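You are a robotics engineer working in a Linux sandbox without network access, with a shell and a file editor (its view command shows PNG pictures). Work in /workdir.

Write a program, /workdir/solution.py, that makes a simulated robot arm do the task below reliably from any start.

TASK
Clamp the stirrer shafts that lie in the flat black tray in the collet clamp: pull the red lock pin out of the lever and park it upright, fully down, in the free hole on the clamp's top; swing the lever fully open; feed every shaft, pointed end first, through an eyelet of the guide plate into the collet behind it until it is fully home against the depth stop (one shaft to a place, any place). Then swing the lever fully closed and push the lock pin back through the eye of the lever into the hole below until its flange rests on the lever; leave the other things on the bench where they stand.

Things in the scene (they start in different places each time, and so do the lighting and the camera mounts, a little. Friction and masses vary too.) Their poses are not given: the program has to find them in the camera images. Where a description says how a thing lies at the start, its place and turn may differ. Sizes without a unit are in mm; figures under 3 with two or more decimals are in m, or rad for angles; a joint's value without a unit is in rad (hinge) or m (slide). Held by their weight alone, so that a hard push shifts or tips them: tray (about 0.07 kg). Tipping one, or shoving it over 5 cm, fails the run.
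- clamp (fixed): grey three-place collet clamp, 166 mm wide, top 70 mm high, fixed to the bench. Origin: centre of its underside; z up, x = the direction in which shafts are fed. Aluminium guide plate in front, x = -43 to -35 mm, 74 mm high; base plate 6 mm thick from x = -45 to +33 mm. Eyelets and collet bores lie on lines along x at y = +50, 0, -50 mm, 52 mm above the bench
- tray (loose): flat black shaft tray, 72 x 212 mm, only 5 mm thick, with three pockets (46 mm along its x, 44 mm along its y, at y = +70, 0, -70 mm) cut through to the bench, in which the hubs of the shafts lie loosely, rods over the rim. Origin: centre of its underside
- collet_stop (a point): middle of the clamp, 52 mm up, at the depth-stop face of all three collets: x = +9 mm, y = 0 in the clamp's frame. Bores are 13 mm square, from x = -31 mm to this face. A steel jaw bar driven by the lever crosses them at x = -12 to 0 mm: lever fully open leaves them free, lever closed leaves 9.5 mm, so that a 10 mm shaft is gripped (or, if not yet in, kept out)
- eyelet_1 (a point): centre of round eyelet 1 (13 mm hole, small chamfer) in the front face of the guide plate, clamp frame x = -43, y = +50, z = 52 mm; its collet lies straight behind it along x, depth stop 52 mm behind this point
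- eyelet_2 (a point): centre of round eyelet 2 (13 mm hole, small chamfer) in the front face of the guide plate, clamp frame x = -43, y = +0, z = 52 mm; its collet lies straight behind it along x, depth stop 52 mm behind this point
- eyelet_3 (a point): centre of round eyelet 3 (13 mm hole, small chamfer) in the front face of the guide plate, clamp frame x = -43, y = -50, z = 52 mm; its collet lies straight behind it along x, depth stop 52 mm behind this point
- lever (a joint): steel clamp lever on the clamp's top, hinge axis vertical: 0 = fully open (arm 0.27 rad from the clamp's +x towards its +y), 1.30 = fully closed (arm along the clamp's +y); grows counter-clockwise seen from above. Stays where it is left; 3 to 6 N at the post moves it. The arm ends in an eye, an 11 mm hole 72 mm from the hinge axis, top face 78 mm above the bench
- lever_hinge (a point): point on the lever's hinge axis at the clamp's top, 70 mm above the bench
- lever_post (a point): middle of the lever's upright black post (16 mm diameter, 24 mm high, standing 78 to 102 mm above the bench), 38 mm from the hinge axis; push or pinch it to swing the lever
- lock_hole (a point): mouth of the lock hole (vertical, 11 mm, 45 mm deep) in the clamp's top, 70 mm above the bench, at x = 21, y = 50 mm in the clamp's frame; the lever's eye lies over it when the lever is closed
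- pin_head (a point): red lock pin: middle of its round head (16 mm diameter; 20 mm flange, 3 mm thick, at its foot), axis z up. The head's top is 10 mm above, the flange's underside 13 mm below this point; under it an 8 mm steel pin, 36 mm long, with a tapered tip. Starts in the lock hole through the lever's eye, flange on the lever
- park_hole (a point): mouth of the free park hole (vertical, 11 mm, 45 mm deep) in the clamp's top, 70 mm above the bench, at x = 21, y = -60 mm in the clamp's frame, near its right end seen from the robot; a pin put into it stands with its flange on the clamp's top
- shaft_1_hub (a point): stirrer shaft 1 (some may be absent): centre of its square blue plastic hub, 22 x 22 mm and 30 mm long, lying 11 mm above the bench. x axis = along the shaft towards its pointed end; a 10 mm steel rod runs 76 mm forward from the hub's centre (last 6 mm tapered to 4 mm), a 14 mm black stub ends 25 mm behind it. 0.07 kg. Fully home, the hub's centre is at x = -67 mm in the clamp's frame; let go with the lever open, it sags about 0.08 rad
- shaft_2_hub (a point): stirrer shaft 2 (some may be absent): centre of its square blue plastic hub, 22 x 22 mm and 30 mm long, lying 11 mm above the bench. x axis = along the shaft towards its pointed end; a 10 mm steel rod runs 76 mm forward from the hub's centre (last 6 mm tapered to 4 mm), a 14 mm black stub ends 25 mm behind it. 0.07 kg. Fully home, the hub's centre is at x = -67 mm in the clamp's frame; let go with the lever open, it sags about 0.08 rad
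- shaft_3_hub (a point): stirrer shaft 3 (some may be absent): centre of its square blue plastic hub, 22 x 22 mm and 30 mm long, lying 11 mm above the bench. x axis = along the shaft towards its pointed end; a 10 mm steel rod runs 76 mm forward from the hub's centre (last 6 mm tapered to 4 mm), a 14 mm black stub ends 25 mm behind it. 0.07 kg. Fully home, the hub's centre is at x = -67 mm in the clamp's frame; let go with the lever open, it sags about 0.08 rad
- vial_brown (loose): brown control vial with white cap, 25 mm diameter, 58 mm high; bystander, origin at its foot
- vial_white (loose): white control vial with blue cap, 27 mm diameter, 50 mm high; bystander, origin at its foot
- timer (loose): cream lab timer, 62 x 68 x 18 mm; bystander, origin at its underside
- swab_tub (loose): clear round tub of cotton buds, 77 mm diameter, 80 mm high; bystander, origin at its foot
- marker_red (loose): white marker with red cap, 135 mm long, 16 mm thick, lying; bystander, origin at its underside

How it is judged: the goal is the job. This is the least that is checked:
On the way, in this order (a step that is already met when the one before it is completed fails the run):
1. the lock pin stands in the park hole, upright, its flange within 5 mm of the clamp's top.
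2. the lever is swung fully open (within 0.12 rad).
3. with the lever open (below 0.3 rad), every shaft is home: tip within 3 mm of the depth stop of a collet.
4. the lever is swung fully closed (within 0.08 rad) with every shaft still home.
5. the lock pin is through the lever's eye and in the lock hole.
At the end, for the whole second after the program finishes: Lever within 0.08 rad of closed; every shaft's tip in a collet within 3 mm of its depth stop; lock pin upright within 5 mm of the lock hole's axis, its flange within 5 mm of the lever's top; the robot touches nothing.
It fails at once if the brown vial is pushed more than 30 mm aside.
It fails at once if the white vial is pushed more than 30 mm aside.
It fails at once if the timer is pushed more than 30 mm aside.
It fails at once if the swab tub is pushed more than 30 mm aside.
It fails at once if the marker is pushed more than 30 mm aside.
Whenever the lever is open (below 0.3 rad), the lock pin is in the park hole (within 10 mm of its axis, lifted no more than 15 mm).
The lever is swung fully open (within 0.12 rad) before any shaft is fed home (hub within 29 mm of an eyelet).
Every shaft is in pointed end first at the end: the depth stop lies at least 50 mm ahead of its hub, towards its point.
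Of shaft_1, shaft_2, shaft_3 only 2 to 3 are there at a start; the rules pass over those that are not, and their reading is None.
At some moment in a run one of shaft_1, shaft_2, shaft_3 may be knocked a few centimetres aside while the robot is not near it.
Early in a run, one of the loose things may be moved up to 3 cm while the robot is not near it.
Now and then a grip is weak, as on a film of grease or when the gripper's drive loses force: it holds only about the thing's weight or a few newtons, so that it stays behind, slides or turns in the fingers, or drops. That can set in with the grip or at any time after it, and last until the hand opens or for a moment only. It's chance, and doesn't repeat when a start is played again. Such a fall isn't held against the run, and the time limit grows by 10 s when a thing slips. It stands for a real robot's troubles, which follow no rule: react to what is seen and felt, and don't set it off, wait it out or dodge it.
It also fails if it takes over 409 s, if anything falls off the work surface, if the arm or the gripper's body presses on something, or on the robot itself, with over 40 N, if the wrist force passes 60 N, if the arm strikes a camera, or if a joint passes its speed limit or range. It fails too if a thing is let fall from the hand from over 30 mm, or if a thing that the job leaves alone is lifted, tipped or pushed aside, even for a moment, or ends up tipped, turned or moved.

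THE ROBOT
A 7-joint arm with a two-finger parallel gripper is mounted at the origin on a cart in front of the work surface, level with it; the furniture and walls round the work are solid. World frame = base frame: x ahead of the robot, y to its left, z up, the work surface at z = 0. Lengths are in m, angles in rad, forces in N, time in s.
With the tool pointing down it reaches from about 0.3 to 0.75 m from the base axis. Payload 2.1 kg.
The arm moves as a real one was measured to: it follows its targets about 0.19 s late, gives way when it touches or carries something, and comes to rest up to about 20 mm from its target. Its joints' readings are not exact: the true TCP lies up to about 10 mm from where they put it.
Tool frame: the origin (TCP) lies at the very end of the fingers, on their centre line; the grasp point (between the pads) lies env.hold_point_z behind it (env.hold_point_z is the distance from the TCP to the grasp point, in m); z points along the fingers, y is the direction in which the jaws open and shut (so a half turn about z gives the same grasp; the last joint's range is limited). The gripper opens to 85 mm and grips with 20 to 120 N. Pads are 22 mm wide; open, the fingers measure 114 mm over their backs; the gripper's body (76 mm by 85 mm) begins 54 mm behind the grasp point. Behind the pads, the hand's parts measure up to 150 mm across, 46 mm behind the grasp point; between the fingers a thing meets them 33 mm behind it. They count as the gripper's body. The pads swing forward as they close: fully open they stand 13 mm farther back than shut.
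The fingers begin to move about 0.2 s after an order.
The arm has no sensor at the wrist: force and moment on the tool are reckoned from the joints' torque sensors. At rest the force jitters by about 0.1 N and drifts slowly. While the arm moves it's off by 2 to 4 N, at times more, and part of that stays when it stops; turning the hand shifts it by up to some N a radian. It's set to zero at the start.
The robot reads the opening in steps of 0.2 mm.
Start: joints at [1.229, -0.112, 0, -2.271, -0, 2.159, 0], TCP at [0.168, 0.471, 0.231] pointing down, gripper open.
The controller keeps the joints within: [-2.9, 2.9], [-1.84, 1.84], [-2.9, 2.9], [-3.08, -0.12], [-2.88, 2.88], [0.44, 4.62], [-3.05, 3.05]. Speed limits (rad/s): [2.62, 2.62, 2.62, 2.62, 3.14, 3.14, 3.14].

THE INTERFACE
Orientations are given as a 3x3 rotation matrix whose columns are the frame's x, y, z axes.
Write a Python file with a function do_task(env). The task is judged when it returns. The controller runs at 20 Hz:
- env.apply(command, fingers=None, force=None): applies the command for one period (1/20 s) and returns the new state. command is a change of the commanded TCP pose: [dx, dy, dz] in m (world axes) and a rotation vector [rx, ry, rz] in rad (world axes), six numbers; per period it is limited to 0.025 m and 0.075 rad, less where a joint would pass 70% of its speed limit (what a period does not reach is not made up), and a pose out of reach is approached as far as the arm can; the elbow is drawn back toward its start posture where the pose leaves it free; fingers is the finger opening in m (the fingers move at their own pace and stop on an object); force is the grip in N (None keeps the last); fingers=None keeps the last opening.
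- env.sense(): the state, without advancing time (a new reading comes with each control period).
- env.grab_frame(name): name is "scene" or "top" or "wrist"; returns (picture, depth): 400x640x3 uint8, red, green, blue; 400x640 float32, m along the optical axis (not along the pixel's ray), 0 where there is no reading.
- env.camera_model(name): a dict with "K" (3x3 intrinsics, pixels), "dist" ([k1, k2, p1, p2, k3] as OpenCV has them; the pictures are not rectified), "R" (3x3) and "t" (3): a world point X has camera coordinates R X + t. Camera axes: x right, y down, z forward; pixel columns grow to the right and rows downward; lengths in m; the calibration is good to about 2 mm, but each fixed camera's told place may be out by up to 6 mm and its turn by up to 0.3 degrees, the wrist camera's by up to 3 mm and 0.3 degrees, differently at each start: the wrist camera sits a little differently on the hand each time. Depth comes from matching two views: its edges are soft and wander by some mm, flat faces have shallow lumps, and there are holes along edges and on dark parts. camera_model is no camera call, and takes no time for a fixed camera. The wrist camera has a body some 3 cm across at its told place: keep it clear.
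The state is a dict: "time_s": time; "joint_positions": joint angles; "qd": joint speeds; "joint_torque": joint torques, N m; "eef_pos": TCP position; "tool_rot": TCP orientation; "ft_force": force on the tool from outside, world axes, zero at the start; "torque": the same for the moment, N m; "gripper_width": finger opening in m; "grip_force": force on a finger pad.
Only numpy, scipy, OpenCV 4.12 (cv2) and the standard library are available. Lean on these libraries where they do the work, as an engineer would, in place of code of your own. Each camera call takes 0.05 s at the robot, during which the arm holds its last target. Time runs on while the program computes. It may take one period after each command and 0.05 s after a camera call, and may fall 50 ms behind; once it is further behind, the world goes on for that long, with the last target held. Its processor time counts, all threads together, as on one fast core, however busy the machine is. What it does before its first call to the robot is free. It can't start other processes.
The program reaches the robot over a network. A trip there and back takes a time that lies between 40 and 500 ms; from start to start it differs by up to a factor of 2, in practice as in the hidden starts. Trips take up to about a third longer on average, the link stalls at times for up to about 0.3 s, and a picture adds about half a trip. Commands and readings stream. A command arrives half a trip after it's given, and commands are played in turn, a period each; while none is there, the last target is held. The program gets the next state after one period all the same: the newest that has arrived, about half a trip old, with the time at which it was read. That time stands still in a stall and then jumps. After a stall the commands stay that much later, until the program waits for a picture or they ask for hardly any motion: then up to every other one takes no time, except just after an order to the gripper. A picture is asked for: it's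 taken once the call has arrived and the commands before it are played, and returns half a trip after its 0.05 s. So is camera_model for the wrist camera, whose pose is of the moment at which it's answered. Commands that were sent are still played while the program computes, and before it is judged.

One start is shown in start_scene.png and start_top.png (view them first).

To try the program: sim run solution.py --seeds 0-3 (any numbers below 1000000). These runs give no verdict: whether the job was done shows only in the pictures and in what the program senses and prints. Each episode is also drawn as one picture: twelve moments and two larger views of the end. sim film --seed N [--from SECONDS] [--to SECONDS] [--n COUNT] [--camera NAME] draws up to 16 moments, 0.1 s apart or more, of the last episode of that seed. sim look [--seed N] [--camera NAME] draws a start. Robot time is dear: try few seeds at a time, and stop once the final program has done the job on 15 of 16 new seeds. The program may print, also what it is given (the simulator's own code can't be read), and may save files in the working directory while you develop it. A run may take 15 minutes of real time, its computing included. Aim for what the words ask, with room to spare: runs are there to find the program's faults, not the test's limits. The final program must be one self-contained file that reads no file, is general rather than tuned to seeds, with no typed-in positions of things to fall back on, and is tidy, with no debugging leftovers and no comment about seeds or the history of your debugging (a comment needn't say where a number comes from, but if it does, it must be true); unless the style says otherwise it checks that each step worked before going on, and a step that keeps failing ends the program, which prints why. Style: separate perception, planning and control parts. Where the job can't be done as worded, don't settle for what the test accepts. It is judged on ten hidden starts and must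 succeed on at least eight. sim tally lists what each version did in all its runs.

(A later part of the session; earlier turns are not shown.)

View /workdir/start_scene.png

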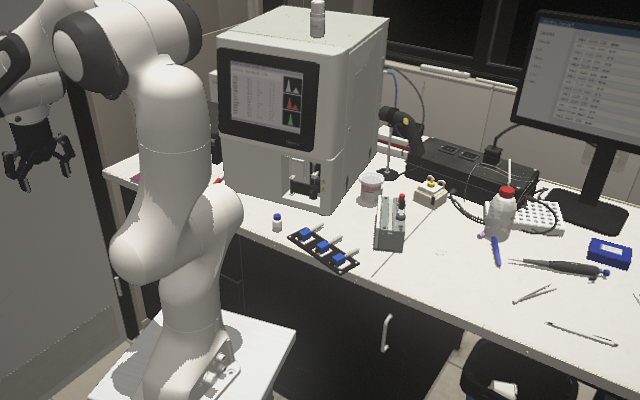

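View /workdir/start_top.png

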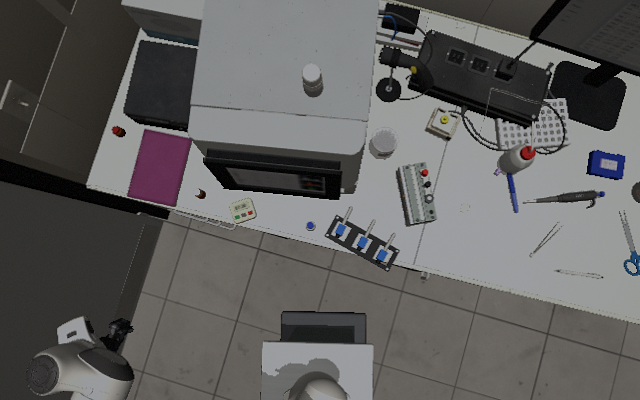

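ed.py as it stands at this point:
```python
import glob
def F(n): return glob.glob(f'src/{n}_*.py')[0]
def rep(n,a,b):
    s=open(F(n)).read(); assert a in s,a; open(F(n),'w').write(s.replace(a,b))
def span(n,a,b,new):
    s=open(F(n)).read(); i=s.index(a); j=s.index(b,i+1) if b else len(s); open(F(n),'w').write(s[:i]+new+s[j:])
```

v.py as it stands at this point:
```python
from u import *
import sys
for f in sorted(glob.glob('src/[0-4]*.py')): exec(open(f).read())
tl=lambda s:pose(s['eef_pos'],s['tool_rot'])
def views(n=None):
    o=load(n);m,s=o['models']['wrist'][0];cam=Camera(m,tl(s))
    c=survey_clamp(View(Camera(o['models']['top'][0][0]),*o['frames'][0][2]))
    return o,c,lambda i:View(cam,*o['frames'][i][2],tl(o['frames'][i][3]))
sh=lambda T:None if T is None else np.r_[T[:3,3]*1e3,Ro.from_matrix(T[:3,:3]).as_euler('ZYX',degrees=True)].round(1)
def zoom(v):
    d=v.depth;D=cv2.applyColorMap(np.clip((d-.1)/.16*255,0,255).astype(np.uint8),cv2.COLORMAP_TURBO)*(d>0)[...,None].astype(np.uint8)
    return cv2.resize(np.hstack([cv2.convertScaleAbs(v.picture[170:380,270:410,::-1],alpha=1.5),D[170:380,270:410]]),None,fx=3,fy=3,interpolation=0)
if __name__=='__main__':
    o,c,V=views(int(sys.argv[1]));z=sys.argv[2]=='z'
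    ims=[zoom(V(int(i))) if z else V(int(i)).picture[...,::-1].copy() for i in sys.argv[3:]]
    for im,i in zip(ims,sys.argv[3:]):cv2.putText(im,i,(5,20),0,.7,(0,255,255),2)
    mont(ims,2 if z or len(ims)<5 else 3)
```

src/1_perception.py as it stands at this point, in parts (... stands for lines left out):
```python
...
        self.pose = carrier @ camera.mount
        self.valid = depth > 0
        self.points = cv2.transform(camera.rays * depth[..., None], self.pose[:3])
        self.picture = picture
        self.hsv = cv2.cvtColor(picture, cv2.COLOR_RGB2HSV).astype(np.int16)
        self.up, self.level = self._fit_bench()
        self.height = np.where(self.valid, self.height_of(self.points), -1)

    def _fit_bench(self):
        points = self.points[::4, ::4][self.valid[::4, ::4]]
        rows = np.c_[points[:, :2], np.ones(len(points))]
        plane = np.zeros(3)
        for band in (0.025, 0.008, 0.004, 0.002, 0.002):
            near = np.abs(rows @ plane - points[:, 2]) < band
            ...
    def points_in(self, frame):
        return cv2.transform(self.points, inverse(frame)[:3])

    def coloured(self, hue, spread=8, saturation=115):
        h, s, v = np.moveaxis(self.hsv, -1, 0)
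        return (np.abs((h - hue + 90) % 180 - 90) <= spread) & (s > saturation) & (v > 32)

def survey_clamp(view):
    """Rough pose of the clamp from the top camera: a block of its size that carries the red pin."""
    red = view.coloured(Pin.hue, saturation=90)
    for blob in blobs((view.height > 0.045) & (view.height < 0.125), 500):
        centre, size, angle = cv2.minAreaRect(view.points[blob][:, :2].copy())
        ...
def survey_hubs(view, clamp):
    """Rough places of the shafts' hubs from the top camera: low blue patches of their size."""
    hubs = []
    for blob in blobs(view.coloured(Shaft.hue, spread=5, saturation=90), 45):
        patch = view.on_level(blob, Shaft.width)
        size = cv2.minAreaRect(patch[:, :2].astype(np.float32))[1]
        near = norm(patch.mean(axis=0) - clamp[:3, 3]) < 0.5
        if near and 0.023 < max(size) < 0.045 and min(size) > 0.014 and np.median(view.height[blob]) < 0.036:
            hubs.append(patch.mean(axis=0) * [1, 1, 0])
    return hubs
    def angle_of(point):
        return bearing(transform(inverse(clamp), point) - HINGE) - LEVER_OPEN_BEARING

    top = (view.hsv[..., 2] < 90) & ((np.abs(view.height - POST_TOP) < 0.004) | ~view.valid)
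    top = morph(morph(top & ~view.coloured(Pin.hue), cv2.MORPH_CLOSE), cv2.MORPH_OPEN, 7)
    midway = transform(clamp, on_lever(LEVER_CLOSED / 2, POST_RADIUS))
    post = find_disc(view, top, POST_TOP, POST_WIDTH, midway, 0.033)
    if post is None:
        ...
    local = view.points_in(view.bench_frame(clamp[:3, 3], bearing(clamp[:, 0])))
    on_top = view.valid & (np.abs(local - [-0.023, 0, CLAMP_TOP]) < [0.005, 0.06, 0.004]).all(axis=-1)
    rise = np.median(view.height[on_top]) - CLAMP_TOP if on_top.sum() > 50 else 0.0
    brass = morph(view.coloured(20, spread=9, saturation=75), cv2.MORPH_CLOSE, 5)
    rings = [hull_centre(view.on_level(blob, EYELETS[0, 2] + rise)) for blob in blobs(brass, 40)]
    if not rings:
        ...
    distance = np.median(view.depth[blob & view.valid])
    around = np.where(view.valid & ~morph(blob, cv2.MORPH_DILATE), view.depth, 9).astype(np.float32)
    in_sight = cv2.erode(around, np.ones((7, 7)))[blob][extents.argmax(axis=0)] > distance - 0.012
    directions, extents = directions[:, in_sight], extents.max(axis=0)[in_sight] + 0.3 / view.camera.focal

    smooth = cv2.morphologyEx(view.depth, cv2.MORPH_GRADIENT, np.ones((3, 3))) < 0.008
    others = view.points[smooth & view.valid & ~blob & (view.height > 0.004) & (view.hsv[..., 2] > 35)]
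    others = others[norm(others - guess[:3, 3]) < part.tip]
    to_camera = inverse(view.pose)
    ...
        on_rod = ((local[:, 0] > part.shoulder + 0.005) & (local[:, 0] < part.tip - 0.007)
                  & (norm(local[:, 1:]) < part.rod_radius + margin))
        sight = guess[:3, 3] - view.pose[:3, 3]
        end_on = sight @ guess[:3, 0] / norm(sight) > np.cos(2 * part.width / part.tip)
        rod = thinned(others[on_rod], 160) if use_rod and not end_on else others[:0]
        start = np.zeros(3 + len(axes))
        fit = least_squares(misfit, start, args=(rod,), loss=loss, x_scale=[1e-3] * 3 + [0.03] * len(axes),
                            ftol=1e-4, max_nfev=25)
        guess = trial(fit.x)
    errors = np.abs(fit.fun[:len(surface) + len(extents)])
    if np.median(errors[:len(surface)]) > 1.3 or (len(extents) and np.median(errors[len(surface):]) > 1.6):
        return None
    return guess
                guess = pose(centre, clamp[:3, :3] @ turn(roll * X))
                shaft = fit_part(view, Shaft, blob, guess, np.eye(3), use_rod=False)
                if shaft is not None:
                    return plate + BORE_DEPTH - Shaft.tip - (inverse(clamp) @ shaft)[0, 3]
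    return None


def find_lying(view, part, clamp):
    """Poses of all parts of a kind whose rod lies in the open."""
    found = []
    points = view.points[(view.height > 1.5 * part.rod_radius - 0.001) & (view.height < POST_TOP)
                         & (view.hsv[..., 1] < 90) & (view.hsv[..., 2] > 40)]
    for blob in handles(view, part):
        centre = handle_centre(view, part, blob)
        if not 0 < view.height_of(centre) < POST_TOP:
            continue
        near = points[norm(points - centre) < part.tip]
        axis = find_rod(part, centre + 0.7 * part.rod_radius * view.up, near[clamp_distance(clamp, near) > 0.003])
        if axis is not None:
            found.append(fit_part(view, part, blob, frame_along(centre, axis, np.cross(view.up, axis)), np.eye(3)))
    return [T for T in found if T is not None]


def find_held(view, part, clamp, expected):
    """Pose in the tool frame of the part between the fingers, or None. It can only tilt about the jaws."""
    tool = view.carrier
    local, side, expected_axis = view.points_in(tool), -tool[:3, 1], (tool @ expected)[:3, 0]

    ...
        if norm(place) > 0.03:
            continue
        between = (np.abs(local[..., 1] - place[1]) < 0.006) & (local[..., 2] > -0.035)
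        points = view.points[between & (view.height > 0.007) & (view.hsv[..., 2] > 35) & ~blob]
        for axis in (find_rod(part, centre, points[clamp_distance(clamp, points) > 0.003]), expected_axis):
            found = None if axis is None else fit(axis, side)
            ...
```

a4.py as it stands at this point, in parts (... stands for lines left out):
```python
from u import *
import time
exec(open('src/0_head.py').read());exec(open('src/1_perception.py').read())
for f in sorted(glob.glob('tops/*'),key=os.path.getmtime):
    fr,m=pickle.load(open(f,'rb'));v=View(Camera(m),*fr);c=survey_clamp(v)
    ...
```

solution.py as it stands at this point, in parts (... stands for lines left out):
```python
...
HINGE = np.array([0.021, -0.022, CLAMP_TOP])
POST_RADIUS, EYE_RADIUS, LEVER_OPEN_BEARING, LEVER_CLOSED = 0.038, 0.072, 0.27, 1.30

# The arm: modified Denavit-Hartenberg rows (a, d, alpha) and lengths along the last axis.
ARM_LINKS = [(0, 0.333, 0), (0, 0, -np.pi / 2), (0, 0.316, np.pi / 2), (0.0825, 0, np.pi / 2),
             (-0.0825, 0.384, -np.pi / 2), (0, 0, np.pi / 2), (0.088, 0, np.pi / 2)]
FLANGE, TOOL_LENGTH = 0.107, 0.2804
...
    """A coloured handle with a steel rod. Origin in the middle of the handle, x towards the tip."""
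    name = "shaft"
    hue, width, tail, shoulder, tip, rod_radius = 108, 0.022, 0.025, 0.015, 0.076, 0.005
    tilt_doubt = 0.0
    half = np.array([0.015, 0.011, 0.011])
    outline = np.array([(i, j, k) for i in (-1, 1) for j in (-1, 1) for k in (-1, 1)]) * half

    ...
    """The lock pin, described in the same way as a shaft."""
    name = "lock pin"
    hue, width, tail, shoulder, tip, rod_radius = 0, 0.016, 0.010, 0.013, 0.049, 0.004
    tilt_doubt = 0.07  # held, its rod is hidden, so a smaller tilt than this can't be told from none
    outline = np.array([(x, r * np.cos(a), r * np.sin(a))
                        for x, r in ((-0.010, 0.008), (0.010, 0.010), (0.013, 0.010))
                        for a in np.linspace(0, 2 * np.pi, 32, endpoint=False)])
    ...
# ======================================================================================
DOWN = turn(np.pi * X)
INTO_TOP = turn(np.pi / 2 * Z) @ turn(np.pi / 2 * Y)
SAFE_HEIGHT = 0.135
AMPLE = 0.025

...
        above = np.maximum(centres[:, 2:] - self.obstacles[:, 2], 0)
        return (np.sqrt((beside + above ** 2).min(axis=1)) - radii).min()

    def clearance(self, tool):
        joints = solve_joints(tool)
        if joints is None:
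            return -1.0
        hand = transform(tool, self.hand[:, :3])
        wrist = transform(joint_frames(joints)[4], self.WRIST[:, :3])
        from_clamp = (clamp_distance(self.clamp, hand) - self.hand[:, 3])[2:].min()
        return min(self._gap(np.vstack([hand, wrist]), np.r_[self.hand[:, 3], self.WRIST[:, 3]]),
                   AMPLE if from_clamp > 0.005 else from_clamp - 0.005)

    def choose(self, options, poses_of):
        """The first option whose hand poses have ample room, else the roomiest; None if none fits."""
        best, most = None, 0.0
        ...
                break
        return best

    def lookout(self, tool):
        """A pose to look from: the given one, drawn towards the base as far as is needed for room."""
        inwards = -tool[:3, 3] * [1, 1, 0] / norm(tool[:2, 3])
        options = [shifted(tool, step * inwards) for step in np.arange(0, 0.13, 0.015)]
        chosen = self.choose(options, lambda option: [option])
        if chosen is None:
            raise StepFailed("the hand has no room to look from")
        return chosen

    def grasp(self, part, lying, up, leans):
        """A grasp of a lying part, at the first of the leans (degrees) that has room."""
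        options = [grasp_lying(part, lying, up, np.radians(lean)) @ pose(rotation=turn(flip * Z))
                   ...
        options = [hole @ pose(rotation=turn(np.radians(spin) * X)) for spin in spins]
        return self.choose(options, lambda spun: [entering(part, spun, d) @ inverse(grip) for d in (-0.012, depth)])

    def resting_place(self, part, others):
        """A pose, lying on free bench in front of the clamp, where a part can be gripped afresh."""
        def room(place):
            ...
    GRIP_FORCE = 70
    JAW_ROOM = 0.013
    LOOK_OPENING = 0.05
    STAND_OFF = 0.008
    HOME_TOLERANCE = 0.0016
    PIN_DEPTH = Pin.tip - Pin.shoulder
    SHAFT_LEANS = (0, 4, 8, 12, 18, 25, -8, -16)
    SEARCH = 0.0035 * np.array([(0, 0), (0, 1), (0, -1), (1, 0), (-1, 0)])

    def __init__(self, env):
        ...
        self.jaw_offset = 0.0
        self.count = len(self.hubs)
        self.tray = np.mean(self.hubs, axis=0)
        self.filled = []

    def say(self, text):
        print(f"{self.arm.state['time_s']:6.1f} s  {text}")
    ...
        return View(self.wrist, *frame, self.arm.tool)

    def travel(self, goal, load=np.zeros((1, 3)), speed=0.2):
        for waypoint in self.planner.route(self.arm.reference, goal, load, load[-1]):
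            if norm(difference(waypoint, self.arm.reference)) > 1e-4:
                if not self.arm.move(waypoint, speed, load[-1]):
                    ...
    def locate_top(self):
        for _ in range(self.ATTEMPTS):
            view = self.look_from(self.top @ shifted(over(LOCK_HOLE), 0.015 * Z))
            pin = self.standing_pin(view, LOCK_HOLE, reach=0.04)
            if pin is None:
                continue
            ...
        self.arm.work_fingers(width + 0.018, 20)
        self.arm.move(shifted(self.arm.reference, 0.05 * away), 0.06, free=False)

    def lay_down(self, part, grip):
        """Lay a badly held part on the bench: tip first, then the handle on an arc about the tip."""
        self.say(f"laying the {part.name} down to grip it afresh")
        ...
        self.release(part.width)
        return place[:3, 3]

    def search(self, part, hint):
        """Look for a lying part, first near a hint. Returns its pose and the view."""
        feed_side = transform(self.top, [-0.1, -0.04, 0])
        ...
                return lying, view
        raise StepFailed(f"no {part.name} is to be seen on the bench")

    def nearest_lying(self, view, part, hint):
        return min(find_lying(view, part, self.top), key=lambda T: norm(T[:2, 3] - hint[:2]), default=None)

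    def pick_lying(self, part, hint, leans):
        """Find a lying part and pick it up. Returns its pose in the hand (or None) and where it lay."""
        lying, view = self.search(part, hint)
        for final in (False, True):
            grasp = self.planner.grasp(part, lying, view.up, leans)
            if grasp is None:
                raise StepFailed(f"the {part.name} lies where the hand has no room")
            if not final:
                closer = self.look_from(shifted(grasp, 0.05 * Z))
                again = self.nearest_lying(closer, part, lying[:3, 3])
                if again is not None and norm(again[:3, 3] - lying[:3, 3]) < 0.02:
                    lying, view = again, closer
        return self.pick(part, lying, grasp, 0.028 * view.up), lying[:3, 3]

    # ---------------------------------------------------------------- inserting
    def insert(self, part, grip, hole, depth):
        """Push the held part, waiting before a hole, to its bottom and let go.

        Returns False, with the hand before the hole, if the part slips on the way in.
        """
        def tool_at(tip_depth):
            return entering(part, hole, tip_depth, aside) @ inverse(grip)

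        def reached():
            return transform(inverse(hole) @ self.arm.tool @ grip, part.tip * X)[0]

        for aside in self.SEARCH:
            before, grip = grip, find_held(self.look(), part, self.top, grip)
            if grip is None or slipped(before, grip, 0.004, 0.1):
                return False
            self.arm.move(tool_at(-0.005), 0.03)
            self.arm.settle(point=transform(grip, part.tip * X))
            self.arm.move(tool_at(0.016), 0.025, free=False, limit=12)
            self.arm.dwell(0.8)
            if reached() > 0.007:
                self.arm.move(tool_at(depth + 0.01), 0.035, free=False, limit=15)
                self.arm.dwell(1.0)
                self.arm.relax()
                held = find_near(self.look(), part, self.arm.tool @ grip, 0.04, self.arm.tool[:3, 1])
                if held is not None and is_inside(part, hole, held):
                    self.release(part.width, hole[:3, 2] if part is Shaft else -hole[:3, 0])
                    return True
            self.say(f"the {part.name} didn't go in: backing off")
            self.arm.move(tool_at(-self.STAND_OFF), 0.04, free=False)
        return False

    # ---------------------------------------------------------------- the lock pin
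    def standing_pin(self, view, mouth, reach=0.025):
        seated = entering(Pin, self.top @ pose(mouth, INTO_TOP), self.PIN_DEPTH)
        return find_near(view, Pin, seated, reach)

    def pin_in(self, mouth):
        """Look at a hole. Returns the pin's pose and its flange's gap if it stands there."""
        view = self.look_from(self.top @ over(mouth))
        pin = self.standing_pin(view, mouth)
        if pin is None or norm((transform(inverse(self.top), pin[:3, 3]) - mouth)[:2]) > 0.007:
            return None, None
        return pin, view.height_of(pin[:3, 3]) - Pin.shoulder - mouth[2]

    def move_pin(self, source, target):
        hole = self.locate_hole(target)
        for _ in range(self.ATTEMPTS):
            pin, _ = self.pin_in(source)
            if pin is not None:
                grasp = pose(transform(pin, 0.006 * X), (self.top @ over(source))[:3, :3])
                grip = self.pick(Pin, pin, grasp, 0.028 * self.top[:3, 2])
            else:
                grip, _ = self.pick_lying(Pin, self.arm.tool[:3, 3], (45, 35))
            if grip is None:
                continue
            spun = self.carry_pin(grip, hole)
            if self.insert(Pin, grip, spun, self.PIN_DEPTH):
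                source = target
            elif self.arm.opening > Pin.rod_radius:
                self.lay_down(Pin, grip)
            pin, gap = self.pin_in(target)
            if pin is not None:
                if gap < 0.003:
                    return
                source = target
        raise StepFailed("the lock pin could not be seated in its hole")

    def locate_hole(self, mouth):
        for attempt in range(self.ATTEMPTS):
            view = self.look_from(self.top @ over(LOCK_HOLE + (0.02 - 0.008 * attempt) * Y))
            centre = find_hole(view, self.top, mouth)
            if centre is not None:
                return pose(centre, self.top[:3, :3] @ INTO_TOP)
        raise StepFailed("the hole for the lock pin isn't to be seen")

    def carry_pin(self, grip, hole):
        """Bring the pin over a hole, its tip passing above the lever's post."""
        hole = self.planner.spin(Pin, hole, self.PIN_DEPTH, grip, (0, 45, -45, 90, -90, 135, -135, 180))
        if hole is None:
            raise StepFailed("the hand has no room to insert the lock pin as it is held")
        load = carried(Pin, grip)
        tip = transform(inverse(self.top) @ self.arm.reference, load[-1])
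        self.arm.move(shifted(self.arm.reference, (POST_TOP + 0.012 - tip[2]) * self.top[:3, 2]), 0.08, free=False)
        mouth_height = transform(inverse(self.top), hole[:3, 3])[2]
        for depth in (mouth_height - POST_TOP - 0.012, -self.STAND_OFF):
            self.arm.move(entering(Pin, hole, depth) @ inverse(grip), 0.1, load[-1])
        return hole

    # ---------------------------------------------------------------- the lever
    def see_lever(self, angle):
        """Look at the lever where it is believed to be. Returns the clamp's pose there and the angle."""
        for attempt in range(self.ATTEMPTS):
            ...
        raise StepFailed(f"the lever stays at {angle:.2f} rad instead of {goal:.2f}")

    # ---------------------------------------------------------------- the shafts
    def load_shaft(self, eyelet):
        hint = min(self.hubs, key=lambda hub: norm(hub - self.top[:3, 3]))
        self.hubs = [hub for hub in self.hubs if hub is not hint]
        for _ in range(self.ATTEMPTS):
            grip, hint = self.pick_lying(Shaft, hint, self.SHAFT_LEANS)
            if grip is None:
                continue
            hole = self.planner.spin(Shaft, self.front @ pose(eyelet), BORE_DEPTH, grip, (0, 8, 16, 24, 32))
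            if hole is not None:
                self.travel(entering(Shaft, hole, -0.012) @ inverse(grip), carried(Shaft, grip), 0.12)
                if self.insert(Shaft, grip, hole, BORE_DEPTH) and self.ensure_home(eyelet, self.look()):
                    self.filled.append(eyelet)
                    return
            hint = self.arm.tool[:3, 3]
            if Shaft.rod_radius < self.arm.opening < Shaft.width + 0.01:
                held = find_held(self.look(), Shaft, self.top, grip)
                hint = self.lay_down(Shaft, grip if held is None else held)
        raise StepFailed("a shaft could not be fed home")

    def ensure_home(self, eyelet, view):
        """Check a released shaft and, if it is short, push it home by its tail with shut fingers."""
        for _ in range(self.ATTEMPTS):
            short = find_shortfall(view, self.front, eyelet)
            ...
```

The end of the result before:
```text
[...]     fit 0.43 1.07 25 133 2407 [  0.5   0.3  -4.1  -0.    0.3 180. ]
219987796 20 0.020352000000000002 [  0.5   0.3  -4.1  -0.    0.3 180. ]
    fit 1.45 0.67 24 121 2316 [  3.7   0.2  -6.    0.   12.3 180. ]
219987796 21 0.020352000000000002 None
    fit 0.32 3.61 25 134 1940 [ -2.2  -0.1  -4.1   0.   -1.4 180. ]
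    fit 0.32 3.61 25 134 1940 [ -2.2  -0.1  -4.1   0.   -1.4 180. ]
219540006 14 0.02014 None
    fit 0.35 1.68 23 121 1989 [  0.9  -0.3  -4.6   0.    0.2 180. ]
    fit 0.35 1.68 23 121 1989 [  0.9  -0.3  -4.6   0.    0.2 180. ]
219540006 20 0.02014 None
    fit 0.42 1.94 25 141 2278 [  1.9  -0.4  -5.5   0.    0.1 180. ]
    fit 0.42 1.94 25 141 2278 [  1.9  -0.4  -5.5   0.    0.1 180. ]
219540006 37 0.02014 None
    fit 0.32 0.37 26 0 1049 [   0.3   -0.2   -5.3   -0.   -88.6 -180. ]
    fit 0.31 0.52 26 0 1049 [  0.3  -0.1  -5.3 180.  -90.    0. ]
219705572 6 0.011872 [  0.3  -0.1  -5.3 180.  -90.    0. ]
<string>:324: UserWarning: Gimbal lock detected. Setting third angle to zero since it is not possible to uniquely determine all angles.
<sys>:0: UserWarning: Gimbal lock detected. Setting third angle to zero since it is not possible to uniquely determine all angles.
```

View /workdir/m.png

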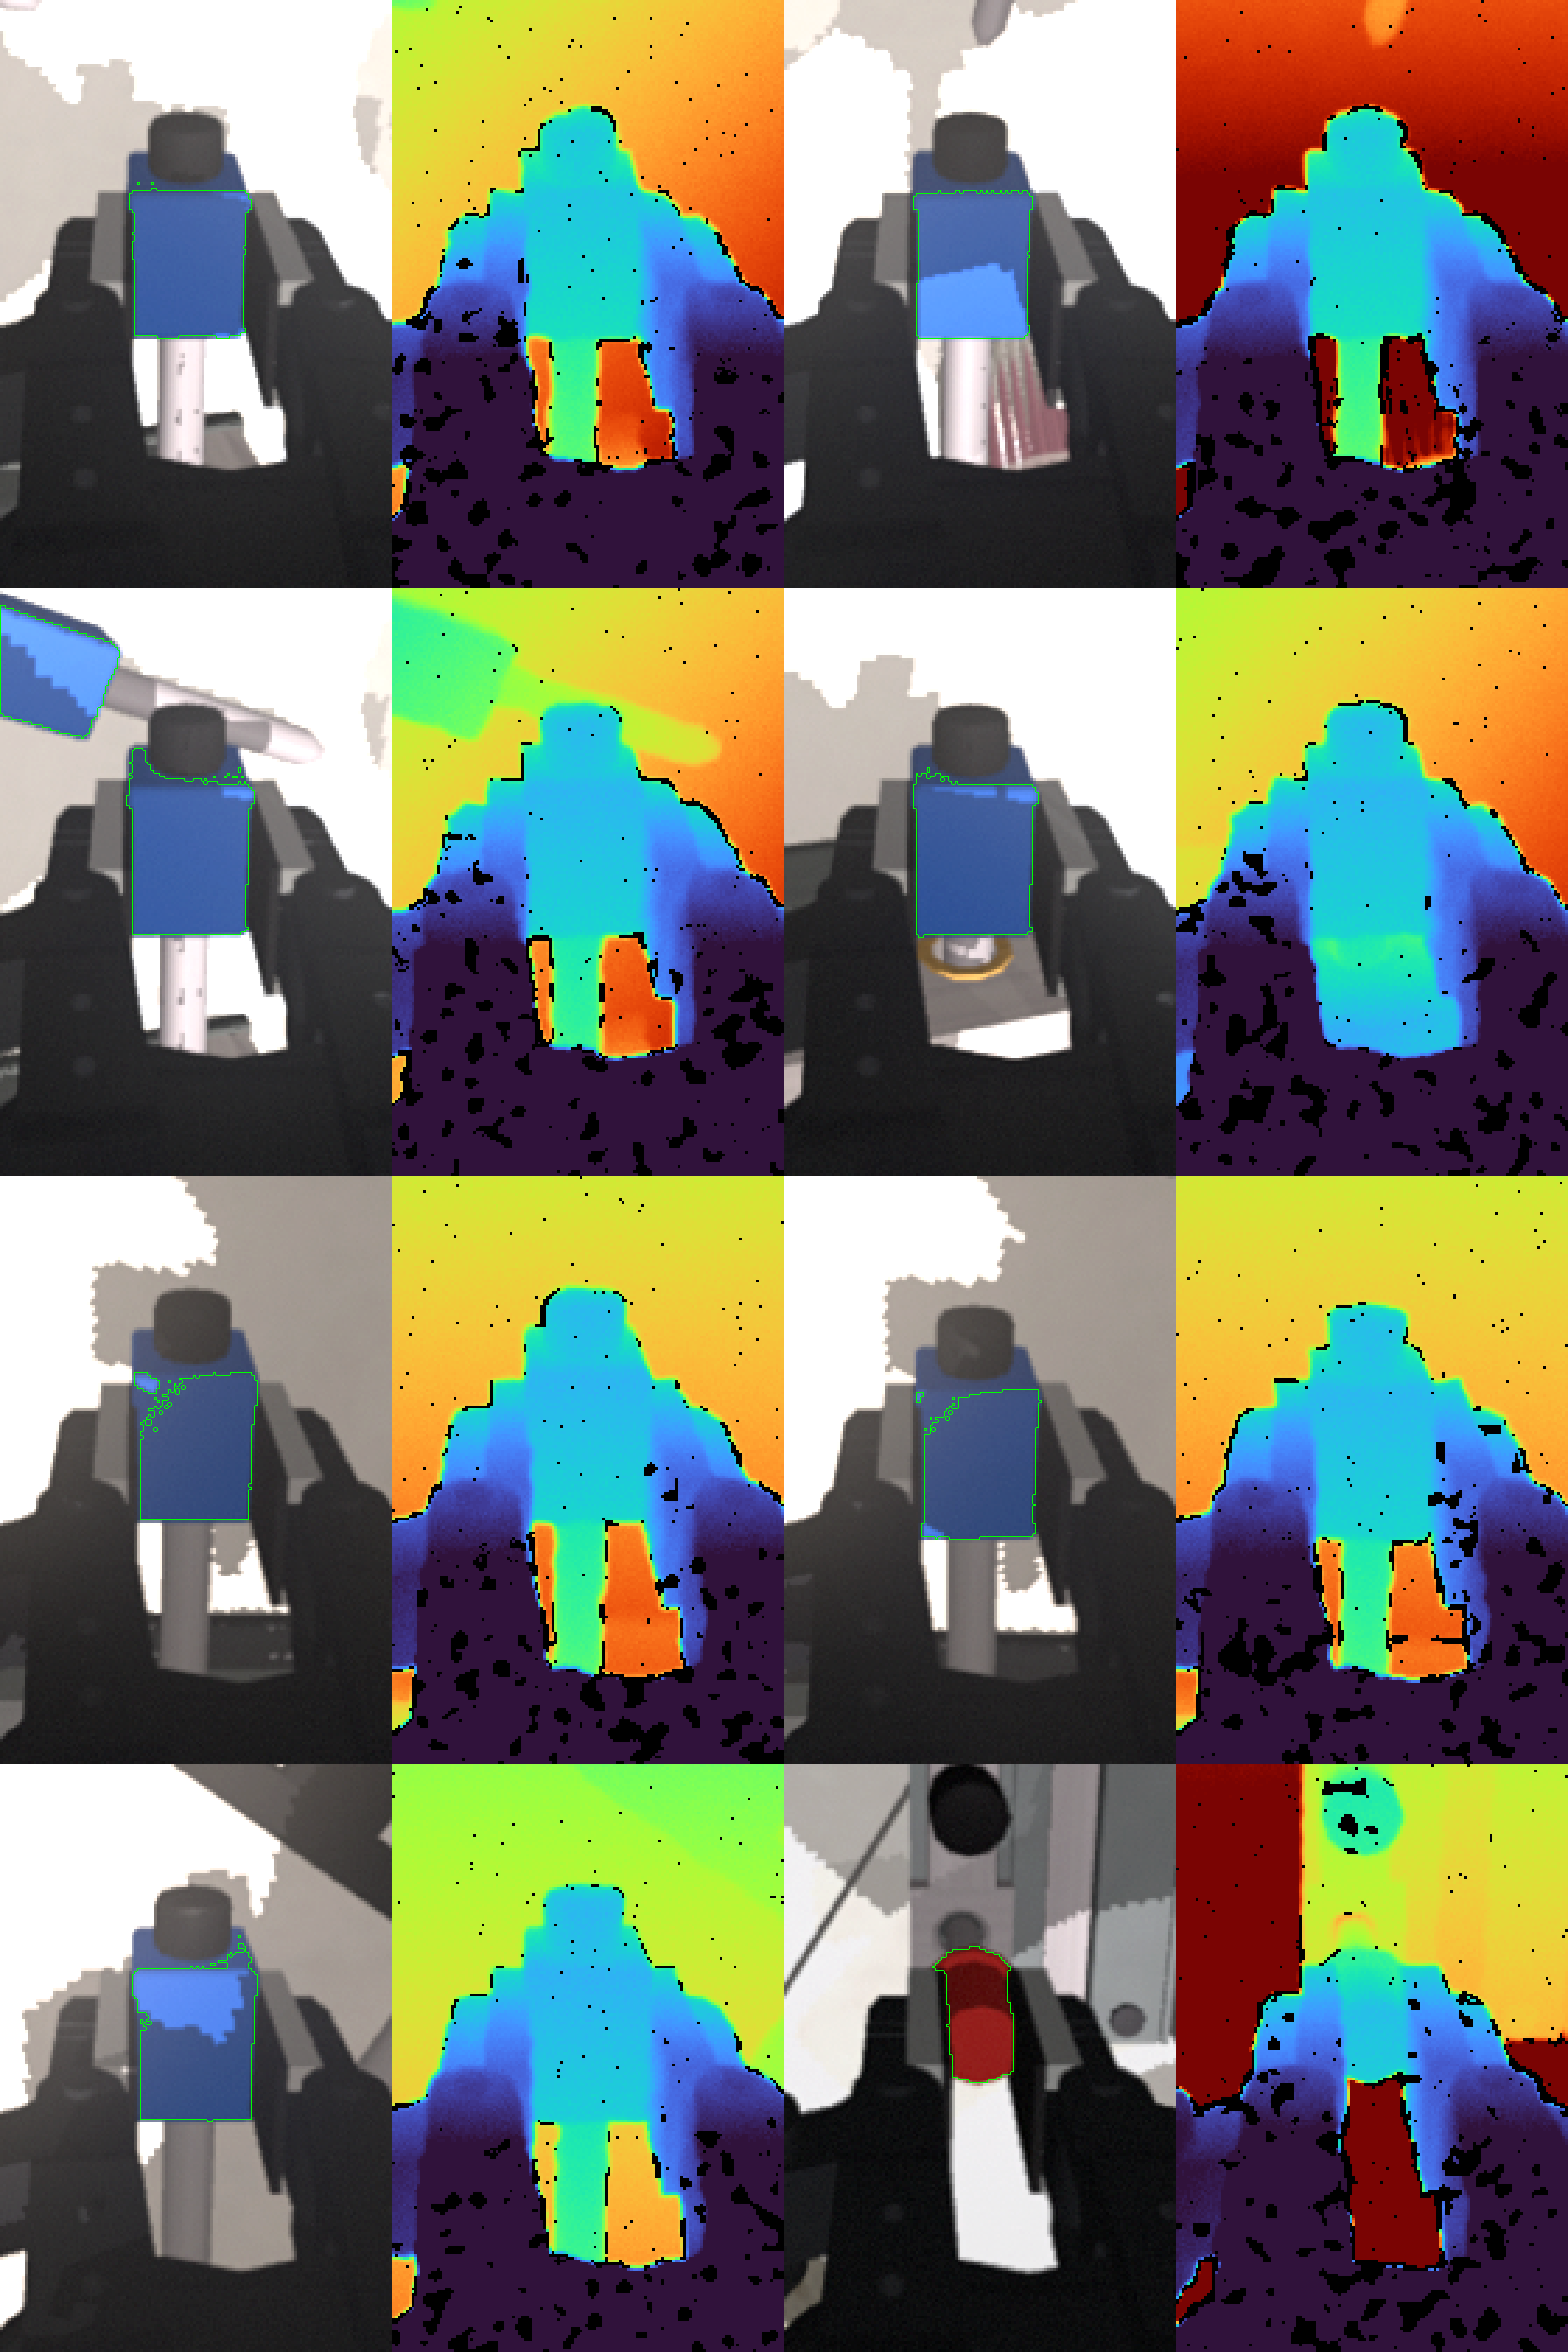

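```bash
cd /workdir; python3 - <<'E'
from ed import *
rep(1,"""        self.picture = picture
        self.hsv = cv2.cvtColor(picture, cv2.COLOR_RGB2HSV).astype(np.int16)
""","")
rep(1,"self.height_of(self.points), -1)\n","""self.height_of(self.points), -1)
        cast = 1 + np.array(cv2.mean(picture, (np.abs(self.height) < 0.002).astype(np.uint8))[:3])
        balanced = cv2.transform(picture, np.diag(cast.mean() / cast))
        self.hue, self.saturation, value = cv2.split(cv2.cvtColor(balanced, cv2.COLOR_RGB2HSV).astype(np.float32))
        self.chroma = self.saturation * value / 255
""")
span(1,"    def coloured","def blobs",'''    def coloured(self, hue, spread=10, saturation=45):
        """Pixels of a hue, in light, shade or haze; a patch ends where its colour has half faded."""
        mask = (np.abs((self.hue - hue + 90) % 180 - 90) <= spread) & (self.saturation > saturation)
        strong = self.chroma > np.maximum(14, 0.45 * cv2.dilate(self.chroma, np.ones((3, 3))))
        return morph(mask & strong, cv2.MORPH_CLOSE)


''')
rep(1,"view.coloured(Pin.hue, saturation=90)","view.coloured(Pin.hue, saturation=70)")
rep(1,"spread=5, saturation=90), 45)","spread=5, saturation=70), 45)")
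rep(1,"and min(size) > 0.014 and np.median(view.height[blob]) < 0.036:","and min(size) > 0.014 and low:")
rep(1,"        near = norm(patch","        low = (np.abs(view.height[blob]) < 0.036).mean() > 0.3\n        near = norm(patch")
rep(1,"""    top = (view.hsv[..., 2] < 90) & ((np.abs(view.height - POST_TOP) < 0.004) | ~view.valid)
    top = morph(morph(top & ~view.coloured(Pin.hue), cv2.MORPH_CLOSE), cv2.MORPH_OPEN, 7)
""","""    top = (np.abs(view.height - POST_TOP) < 0.004) | morph(~view.valid, cv2.MORPH_OPEN)
    top = morph(morph(top, cv2.MORPH_CLOSE), cv2.MORPH_OPEN, 7)
""")
rep(1,"spread=9, saturation=75)","spread=9)")
rep(1,"(view.height > 0.004) & (view.hsv[..., 2] > 35)]","(view.height > 1.8 * part.rod_radius)]")
rep(1,"np.cos(2 * part.width / part.tip)","np.cos(part.rod_hidden_within)")
rep(0,"    tilt_doubt = 0.0\n","    rod_hidden_within, tilt_doubt = 0.5, 0.0\n")
rep(0,"    tilt_doubt = 0.07  # held, its rod is hidden, so a smaller tilt than this can't be told from none\n","    # Seen within this angle of its axis the head hides the rod, and a small tilt can't be told from none.\n    rod_hidden_within, tilt_doubt = 1.0, 0.08\n")
rep(1," & (view.hsv[..., 2] > 35) & ~blob]"," & ~blob]")
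span(1,"def find_lying","def find_held",'''def find_lying(view, part, clamp):
    """Poses of all parts of a kind that lie with their rod in the open."""
    found = []
    points = view.points[(view.height > 1.8 * part.rod_radius) & (view.height < POST_TOP)]
    for blob in handles(view, part):
        centre = handle_centre(view, part, blob)
        if not 0 < view.height_of(centre) < POST_TOP:
            continue
        near = points[norm(points - centre) < part.tip]
        beside_lever = box_distance(transform(inverse(clamp), near) - CLOSED_LEVER_BOX[0], CLOSED_LEVER_BOX[1]) > 0
        near = near[beside_lever & (clamp_distance(clamp, near) > 0.003)]
        axis = find_rod(part, centre + 0.7 * part.rod_radius * view.up, near)
        if axis is not None and abs(axis @ view.up) < 0.8:
            found.append(fit_part(view, part, blob, frame_along(centre, axis, np.cross(view.up, axis)), np.eye(3)))
    return [T for T in found
            if T is not None and abs(T[2, 0]) < 0.8 and clamp_distance(clamp, transform(T, part.tip * X)) > -0.008]


''')
rep(0,"\n# The arm: mod","CLOSED_LEVER_BOX = np.array([[0.021, 0.014, 0.086], [0.014, 0.05, 0.02]])  # middle, half size\n\n# The arm: mod")
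rep(1,"""    errors = np.abs(fit.fun[:len(surface) + len(extents)])
    if np.median(errors[:len(surface)]) > 1.3 or (len(extents) and np.median(errors[len(surface):]) > 1.6):""","""    errors = np.abs(fit.fun[:len(surface) + len(extents)])
    if np.median(errors[:len(surface)]) > 1.3 or np.median(errors[len(surface):]) > 1.6:""")
rep(1,"    directions, extents = directions[:, in_sight]","    if in_sight.sum() < 8:\n        return None\n    directions, extents = directions[:, in_sight]")

# planner
span(2,"    def clearance","    def choose",'''    def clearance(self, tool):
        joints = solve_joints(tool)
        if joints is None or tool[2, 2] > -np.cos(self.GREATEST_TILT):
            return -1.0
        centres = np.vstack([transform(tool, self.hand[:, :3]), transform(joint_frames(joints)[4], self.WRIST[:, :3])])
        radii = np.r_[self.hand[:, 3], self.WRIST[:, 3]]
        # The bench and the clamp are known precisely, and the fingertips (the first two) work at them.
        known = (np.minimum(clamp_distance(self.clamp, centres), centres[:, 2]) - radii)[2:].min() - 0.003
        return self._gap(centres, radii) if known > 0 else known

''')
rep(2,"    WRIST = ","    GREATEST_TILT = 0.95\n    WRIST = ")
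span(2,"    def lookout","        if chosen is None",'''    def lookout(self, tool):
        """A pose to look from: the given one, leaning towards the base as far as is needed for room."""
        inwards = -tool[:3, 3] * [1, 1, 0] / norm(tool[:2, 3])
        options = [moved(tool, lean * np.r_[0.1 * inwards, np.cross(Z, inwards)]) for lean in np.arange(0, 0.6, 0.06)]
        chosen = self.choose(options, lambda option: [option])
''')
span(2,"    def grasp(self","    def spin",'''    def grasp(self, part, lying, up, lean_sets):
        """A grasp of a lying part from the first set of leans (degrees) in which one has room."""
        for leans in lean_sets:
            for flip in (0, np.pi):
                options = [grasp_lying(part, lying, up, np.radians(lean)) @ pose(rotation=turn(flip * Z))
                           for lean in leans]
                chosen = self.choose(options, lambda tool: (tool, shifted(tool, 0.05 * Z)))
                if chosen is not None:
                    return chosen
        raise StepFailed(f"the {part.name} lies where the hand has no room")

''')
span(2,"    def resting_place","    def route",'''    def resting_place(self, held, origin, others):
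        """Where to lay a held shaft: the first free place on the way back to where it came from."""
        def line(shaft):
            return transform(shaft, np.linspace(-Shaft.tail, Shaft.tip, 10)[:, None] * X)[:, :2]

        path = straight_path(held, origin)
        for progress in (0.4, 0.55, 0.7, 0.85, 1):
            place = pose([*path(progress)[:2, 3], origin[2, 3]], turn(bearing(path(progress)[:, 0]) * Z))
            if (all(cdist(line(place), line(other)).min() > 0.04 for other in others)
                    and clamp_distance(self.clamp, transform(place, [0 * X, Shaft.tip * X])).min() > 0.06
                    and self.clearance(shifted(grasp_lying(Shaft, place, Z, 0), 0.08 * Z)) > 0.015):
                break
        return place

''')
rep(2,"SAFE_HEIGHT = 0.135","PIN_REST = pose([0.11, -0.08, Pin.width / 2], turn(np.pi / 2 * Z))  # on the bench behind the clamp\nSAFE_HEIGHT = 0.135")

# task
rep(4,"    SHAFT_LEANS = (0, 4, 8, 12, 18, 25, -8, -16)\n","    SHAFT_LEANS = [(0, 4, 8, 12, 18, 25, -8, -16)]\n    PIN_LEANS = [(45, 40), (0, 15, -15)]  # gripped aslant, a lying pin can be stood up by turning the hand\n    SPINS = {Shaft: (0, 6, 12, 18, 25, 32), Pin: (0, -45, 45, -90, 90, -135, 135, 180)}\n")
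rep(4,"        self.filled = []\n","        self.filled, self.lying = [], []\n")
span(4,"    def lay_down","    def search",'''    def lay_down(self, part, grip, place):
        """Lay a badly held part on the bench: tip first, then the handle on an arc about the tip."""
        self.say(f"laying the {part.name} down to grip it afresh")
        hand = grasp_lying(part, place, Z, 0)
        if grip[0, 0] < -0.5:
            hand = hand @ pose(rotation=turn(np.pi * Z))
        hand = self.planner.lookout(shifted(hand, (part.tip + 0.005) * Z))
        self.arm.move(shifted(self.arm.reference, max(0.01, hand[2, 3] - self.arm.reference[2, 3]) * Z), 0.06)
        self.travel(hand, carried(part, grip), 0.12)
        view = self.look()
        seen = find_held(view, part, self.top, grip)
        held = hand @ (grip if seen is None else seen)
        forward = place[:3, 0]
        droop = max(0.2, np.arctan2(-held[2, 0], held[:3, 0] @ forward))
        low = shifted(hand, (part.width / 2 + 0.003 - view.height_of(held[:3, 3])) * Z)

        def arc(progress):
            angle = droop * (1 - progress)
            return shifted(low, part.tip * (np.sin(angle) * Z + ((1 + np.cos(droop)) / 2 - np.cos(angle)) * forward))

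        if self.holding(part):
            self.arm.move(arc(0), 0.08, free=False)
            self.arm.set_fingers(0, 20)
            self.arm.follow(arc, 1 + 1.5 * droop, free=False, limit=20)
            self.arm.dwell(0.8)
            self.arm.relax()
        self.release(part.width)

    def holding(self, part):
        return part.rod_radius < self.arm.opening < part.width + 0.01

''')
span(4,"    def nearest_lying","    # ---------------------------------------------------------------- the lever",'''    def nearest_lying(self, view, part, hint):
        self.lying = sorted(find_lying(view, part, self.top), key=lambda T: norm(T[:2, 3] - hint[:2]))
        return self.lying.pop(0) if self.lying else None

    def pick_lying(self, part, hint, leans):
        """Find a lying part and pick it up. Returns its pose in the hand (or None) and how it lay."""
        lying, view = self.search(part, hint)
        grasp = self.planner.grasp(part, lying, view.up, leans)
        view = self.look_from(shifted(grasp, 0.05 * Z))
        closer = self.nearest_lying(view, part, lying[:3, 3])
        if closer is not None and norm(closer[:3, 3] - lying[:3, 3]) < 0.02:
            lying, grasp = closer, self.planner.grasp(part, closer, view.up, leans)
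        return self.pick(part, lying, grasp, 0.028 * view.up), lying

    # ---------------------------------------------------------------- inserting
    def present(self, part, grip, hole, depth):
        """Bring a held part before a hole. Returns the hole's pose turned to suit the arm, or None."""
        hole = self.planner.spin(part, hole, depth, grip, self.SPINS[part])
        if hole is not None:
            self.travel(entering(part, hole, -self.STAND_OFF) @ inverse(grip), carried(part, grip), 0.12)
        return hole

    def insert(self, part, grip, mouth, depth):
        """Carry a held part to a hole, push it to the bottom and let go.

        Returns whether that worked, and the part's pose in the hand when last seen.
        """
        def tool_at(tip_depth):
            return entering(part, hole, tip_depth, aside) @ inverse(grip)

        picked, hole, misses = grip, self.present(part, grip, mouth, depth), 0
        for _ in range(len(self.SEARCH)):
            seen = None if hole is None else find_held(self.look(), part, self.top, grip)
            if seen is None:
                break
            before, grip, aside = grip, seen, self.SEARCH[misses]
            if slipped(before, grip, 0.004, 0.1):
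                self.say(f"the {part.name} has moved in the fingers")
                if part is Shaft and slipped(picked, grip, 0.008, 0.25):
                    break
                hole = self.present(part, grip, mouth, depth)
                continue
            self.arm.move(tool_at(-0.005), 0.03)
            self.arm.settle(point=transform(grip, part.tip * X))
            self.arm.move(tool_at(0.016), 0.025, free=False, limit=12)
            self.arm.dwell(0.8)
            if transform(inverse(hole) @ self.arm.tool @ grip, part.tip * X)[0] > 0.007:
                self.arm.move(tool_at(depth + 0.01), 0.035, free=False, limit=15)
                self.arm.dwell(1.0)
                self.arm.relax()
                held = find_near(self.look(), part, self.arm.tool @ grip, 0.04, self.arm.tool[:3, 1])
                if held is not None and is_inside(part, hole, held):
                    self.release(part.width, hole[:3, 2] if part is Shaft else -hole[:3, 0])
                    return True, grip
            else:
                misses += 1
            self.say(f"the {part.name} didn't go in: backing off")
            self.arm.move(tool_at(-self.STAND_OFF), 0.04, free=False)
        return False, grip

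    # ---------------------------------------------------------------- the lock pin
    def standing_pin(self, view, mouth):
        return find_near(view, Pin, entering(Pin, self.top @ pose(mouth, INTO_TOP), self.PIN_DEPTH), 0.04)

    def pin_in(self, mouth):
        """Look at a hole. Returns the pin's pose and the gap under its flange if it stands there."""
        view = self.look_from(self.top @ over(mouth))
        pin = self.standing_pin(view, mouth)
        if pin is not None and norm((transform(inverse(self.top), pin[:3, 3]) - mouth)[:2]) < 0.007:
            gap = view.height_of(pin[:3, 3]) - Pin.shoulder - mouth[2]
            if gap > -0.002:
                return pin, gap
        return None, None

    def move_pin(self, source, target):
        hole, hint = self.locate_hole(target), transform(self.top, target)
        pin, _ = self.pin_in(source)
        for _ in range(self.ATTEMPTS):
            if pin is None:
                self.say("looking for the fallen lock pin")
                grip, lay = self.pick_lying(Pin, hint, self.PIN_LEANS)
                hint = lay[:3, 3]
            else:
                grasp = pose(transform(pin, 0.006 * X), (self.top @ over(source))[:3, :3])
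                grip = self.pick(Pin, pin, grasp, 0.024 * self.top[:3, 2])
            if grip is not None:
                _, grip = self.insert(Pin, grip, hole, self.PIN_DEPTH)
                if self.holding(Pin):
                    self.lay_down(Pin, grip, self.top @ PIN_REST)
                    pin, hint = None, self.arm.tool[:3, 3]
                    continue
            pin, gap = self.pin_in(target)
            if pin is None:
                pin, _ = self.pin_in(source)
            elif gap < 0.003:
                return
        raise StepFailed("the lock pin could not be seated in its hole")

    def locate_hole(self, mouth):
        """A hole's pose: midway between where it is seen and where the clamp's pose puts it."""
        for attempt in range(self.ATTEMPTS):
            view = self.look_from(self.top @ over(LOCK_HOLE + (0.01 - 0.008 * attempt) * Y))
            centre = find_hole(view, self.top, mouth)
            if centre is not None:
                return pose((centre + transform(self.top, mouth)) / 2, self.top[:3, :3] @ INTO_TOP)
        raise StepFailed("the hole for the lock pin isn't to be seen")

''')
rep(4,"self.standing_pin(view, LOCK_HOLE, reach=0.04)","self.standing_pin(view, LOCK_HOLE)")
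rep(4,"STAND_OFF = 0.008","STAND_OFF = 0.011")
span(4,"    def load_shaft","    def ensure_home",'''    def load_shaft(self, eyelet):
        for _ in range(self.ATTEMPTS):
            hint = min(self.hubs, key=lambda hub: norm(hub - self.top[:3, 3]))
            grip, lay = self.pick_lying(Shaft, hint, self.SHAFT_LEANS)
            index = np.argmin(norm(np.array(self.hubs) - lay[:3, 3]))
            if grip is not None:
                inserted, grip = self.insert(Shaft, grip, self.front @ pose(eyelet), BORE_DEPTH)
                if self.holding(Shaft):
                    self.lay_down(Shaft, grip, self.planner.resting_place(self.arm.tool @ grip, lay, self.lying))
                elif self.ensure_home(eyelet, self.look() if inserted else self.look_at_front()):
                    self.hubs.pop(index)
                    self.filled.append(eyelet)
                    return
                else:
                    self.say("the shaft has dropped")
                    self.hubs[index] = (lay[:3, 3] + transform(self.front, eyelet - Shaft.tip * X)) / 2
                    continue
            self.hubs[index] = self.arm.tool[:3, 3]
        raise StepFailed("a shaft could not be fed home")

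''')
span(2,"    def route",None,'''    def route(self, start, goal, load):
        """Waypoints from start to goal. load: points in the tool frame that must pass over the clamp."""
        def raised(tool, height):
            return shifted(tool, max(0, height - transform(inverse(self.clamp) @ tool, load)[:, 2].min()) * Z)

        def fits(waypoints):
            tools = [straight_path(a, b, load[-1])(progress) for a, b in zip(waypoints, waypoints[1:])
                     for progress in (0.1, 0.3, 0.5, 0.7, 0.9)]
            swept = np.vstack([transform(tool, load) for tool in tools])
            return (clamp_distance(self.clamp @ pose((POST_TOP - PLATE_TOP) * Z), swept).min() > 0.007
                    and all(self.clearance(tool) >= enough for tool in tools))

        enough = min(self.clearance(start), self.clearance(goal), 0.02) - 0.005
        high = [raised(tool, POST_TOP + 0.014) for tool in (start, goal)]
        turned = solve_joints(goal)[6] - solve_joints(start)[6] if enough > -0.5 else np.pi
        if abs(turned) < 2.5:
            for waypoints in ([start, goal], high):
                if fits(waypoints):
                    return waypoints + [goal]
        middle = (high[0][:3, 3] + high[1][:3, 3]) / 2
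        return [high[0], self.lookout(hand_pose(middle * [0.93, 0.93, 0] + 0.2 * Z, bearing(middle))), high[1], goal]


''')
rep(4,"goal, load, load[-1]):","goal, load):")
E
cat > a6.py <<'E'
from v import *
import v as M, warnings; warnings.simplefilter('ignore')
s=open('src/1_perception.py').read().replace("    if np.median(errors[:len(surface)])","    Q.append((np.median(errors[:len(surface)]),np.median(errors[len(surface):]),len(extents)))\n    if np.median(errors[:len(surface)])").replace("return plate + BORE_DEPTH - Shaft.tip - (inverse(clamp) @ shaft)[0, 3]","return '%.1f%+.1f'%(1e3*(-.067 - (inverse(clamp) @ shaft)[0, 3]),1e3*(plate+.043))")
M.Q=Q=[];exec(s,M.__dict__)
for n,f0,hs,ss in((219987796,10,(13,14,15,16,19,20,22,34,35),(37,43,51,52,55)),(219540006,10,(13,14,15,19,20,25,26,37),()),(219705572,14,(17,18),(20,26,27,30)),(219613319,10,(13,14),(16,22,23,26)),(219136312,13,(16,18),(20,21,27,33))):
  o,c,V=views(n);fr=M.find_clamp_by_eyelets(V(f0),shifted(c,np.array([.01,-.008,0])));print(n,sh(fr))
  for i in hs: print(i,sh(M.find_held(V(i),Shaft,c,pose(rotation=DOWN))),np.round(Q[-1],2))
  for i in ss: print(i,[M.find_shortfall(V(i),fr,e) for e in EYELETS])
E
python3 a6.py; python3 a4.py 2>&1 | head -3;sed -i 's/,\[(b.sum().*$/)/' a4.py; python3 a4.py | head -24 | awk '{printf "%s ",$(NF-1)}'
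```

```text
219987796 [ 539.8 -326.9    5.9  -81.5   -0.8    0.4]
13 [  0.    0.2  -0.3   0.   -0.8 180. ] [ 0.44  0.91 25.  ]
14 [  0.4   0.5  -0.3   0.   -1.  180. ] [ 0.53  0.69 25.  ]
15 [  0.4   0.4  -0.2   0.   -1.  180. ] [ 0.37  0.71 25.  ]
16 [  0.1   0.4  -0.2   0.   -0.8 180. ] [ 0.38  1.   25.  ]
19 [ -0.3   0.2  -4.3   0.   -0.2 180. ] [ 0.49  0.71 25.  ]
20 [ -0.3   0.4  -4.2  -0.    0.2 180. ] [ 0.35  0.56 25.  ]
22 [ -0.    0.5  -4.2   0.    0.1 180. ] [ 0.35  0.67 25.  ]
34 [ -0.3  -0.1  -3.3   0.   -3.8 180. ] [ 0.47  1.21 25.  ]
35 [  2.6   0.3  -3.2  -0.   -3.9 180. ] [ 0.43  0.77 25.  ]
37 ['2.2-2.1', None, None]
43 ['1.5-1.8', '1.3-1.8', None]
51 ['1.6-2.1', '1.4-2.0', '1.2-1.9']
52 ['0.1-0.1', '-0.2-0.3', '0.2-0.2']
55 ['-0.0-0.4', '-0.8-0.5', '-0.2-0.4']
219540006 [ 591.8 -320.4    8.1  -61.5   -0.8    0. ]
13 [ -1.   -0.5  -4.1   0.   -1.5 180. ] [ 0.4   0.61 25.  ]
14 [ -0.7  -0.4  -4.    0.   -1.3 180. ] [ 0.37  0.53 25.  ]
15 [ -0.8  -0.3  -4.   -0.   -1.5 180. ] [ 0.37  0.6  25.  ]
19 [  2.4  -0.6  -4.5   0.    0.1 180. ] [ 0.39  0.78 25.  ]
20 [  2.5  -0.4  -4.5   0.    0.4 180. ] [ 0.43  0.59 25.  ]
25 [ -5.8  -0.6  -5.1  -0.   -0.1 180. ] [ 0.37  0.63 25.  ]
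26 [ -5.9  -0.2  -5.    0.    0.  180. ] [ 0.4   0.63 25.  ]
37 [  0.6  -0.6  -5.5   0.    0.1 180. ] [ 0.36  0.75 25.  ]
219705572 [ 556.3 -310.9   10.6  -73.9   -0.9    0.2]
17 [ -1.2  -0.6  -5.    0.    0.1 180. ] [ 0.46  0.81 25.  ]
18 [ -1.4  -0.4  -4.8  -0.    0.2 180. ] [ 0.38  0.85 25.  ]
20 [None, '0.9-1.0', None]
26 [None, '0.7-1.2', '0.8-1.3']
27 [None, '0.2-0.4', '0.3-0.3']
30 [None, '-0.1-0.4', '0.2-0.5']
219613319 [ 601.2 -307.9    8.7  -59.1   -1.     0.1]
13 [ -0.7   2.3  -4.8   0.    0.2 180. ] [ 0.36  0.68 25.  ]
14 [ -0.8   2.6  -4.8  -0.    0.2 180. ] [ 0.37  0.7  25.  ]
16 [None, '0.6-0.7', None]
22 [None, '-0.7-0.0', '0.3-0.2']
23 [None, '-0.0-0.3', '0.4-0.3']
26 [None, '-0.4-0.2', '-0.2-0.5']
219136312 [ 592.8 -307.9    7.2  -66.6   -0.7    0.5]
16 [ -0.2  -0.2  -1.5   0.  -16.2 180. ] [ 0.28  0.95 25.  ]
18 [ -0.1   0.   -1.6   0.  -16.3 180. ] [ 0.35  0.96 25.  ]
20 ['2.2-2.3', None, None]
21 ['-0.5-1.1', None, None]
27 ['1.2-1.9', '1.5-1.9', None]
33 ['0.8-0.7', '0.4-0.6', '0.6-0.8']
Traceback (most recent call last):
  File "/workdir/a4.py", line 6, in <module>
    print(c[:2,3],np.degrees(bearing(c[:,0])).round(),len(survey_hubs(v,c)),len(survey_obstacles(v,c,pose((.168,.471,.2)))),[(b.sum(),*np.median(v.hsv[b],0).astype(int).tolist(),round(np.median(v.height[b])*1e3)) for b in blobs(v.coloured(112,12,80),25) if abs(v.points[b&v.valid].mean(0)[1])<.3].__repr__().replace('np.int64',''))
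2 2 2 2 3 2 2 2 2 3 3 2 3 2 3 2 3 2 2 2 2 3 3 3
```

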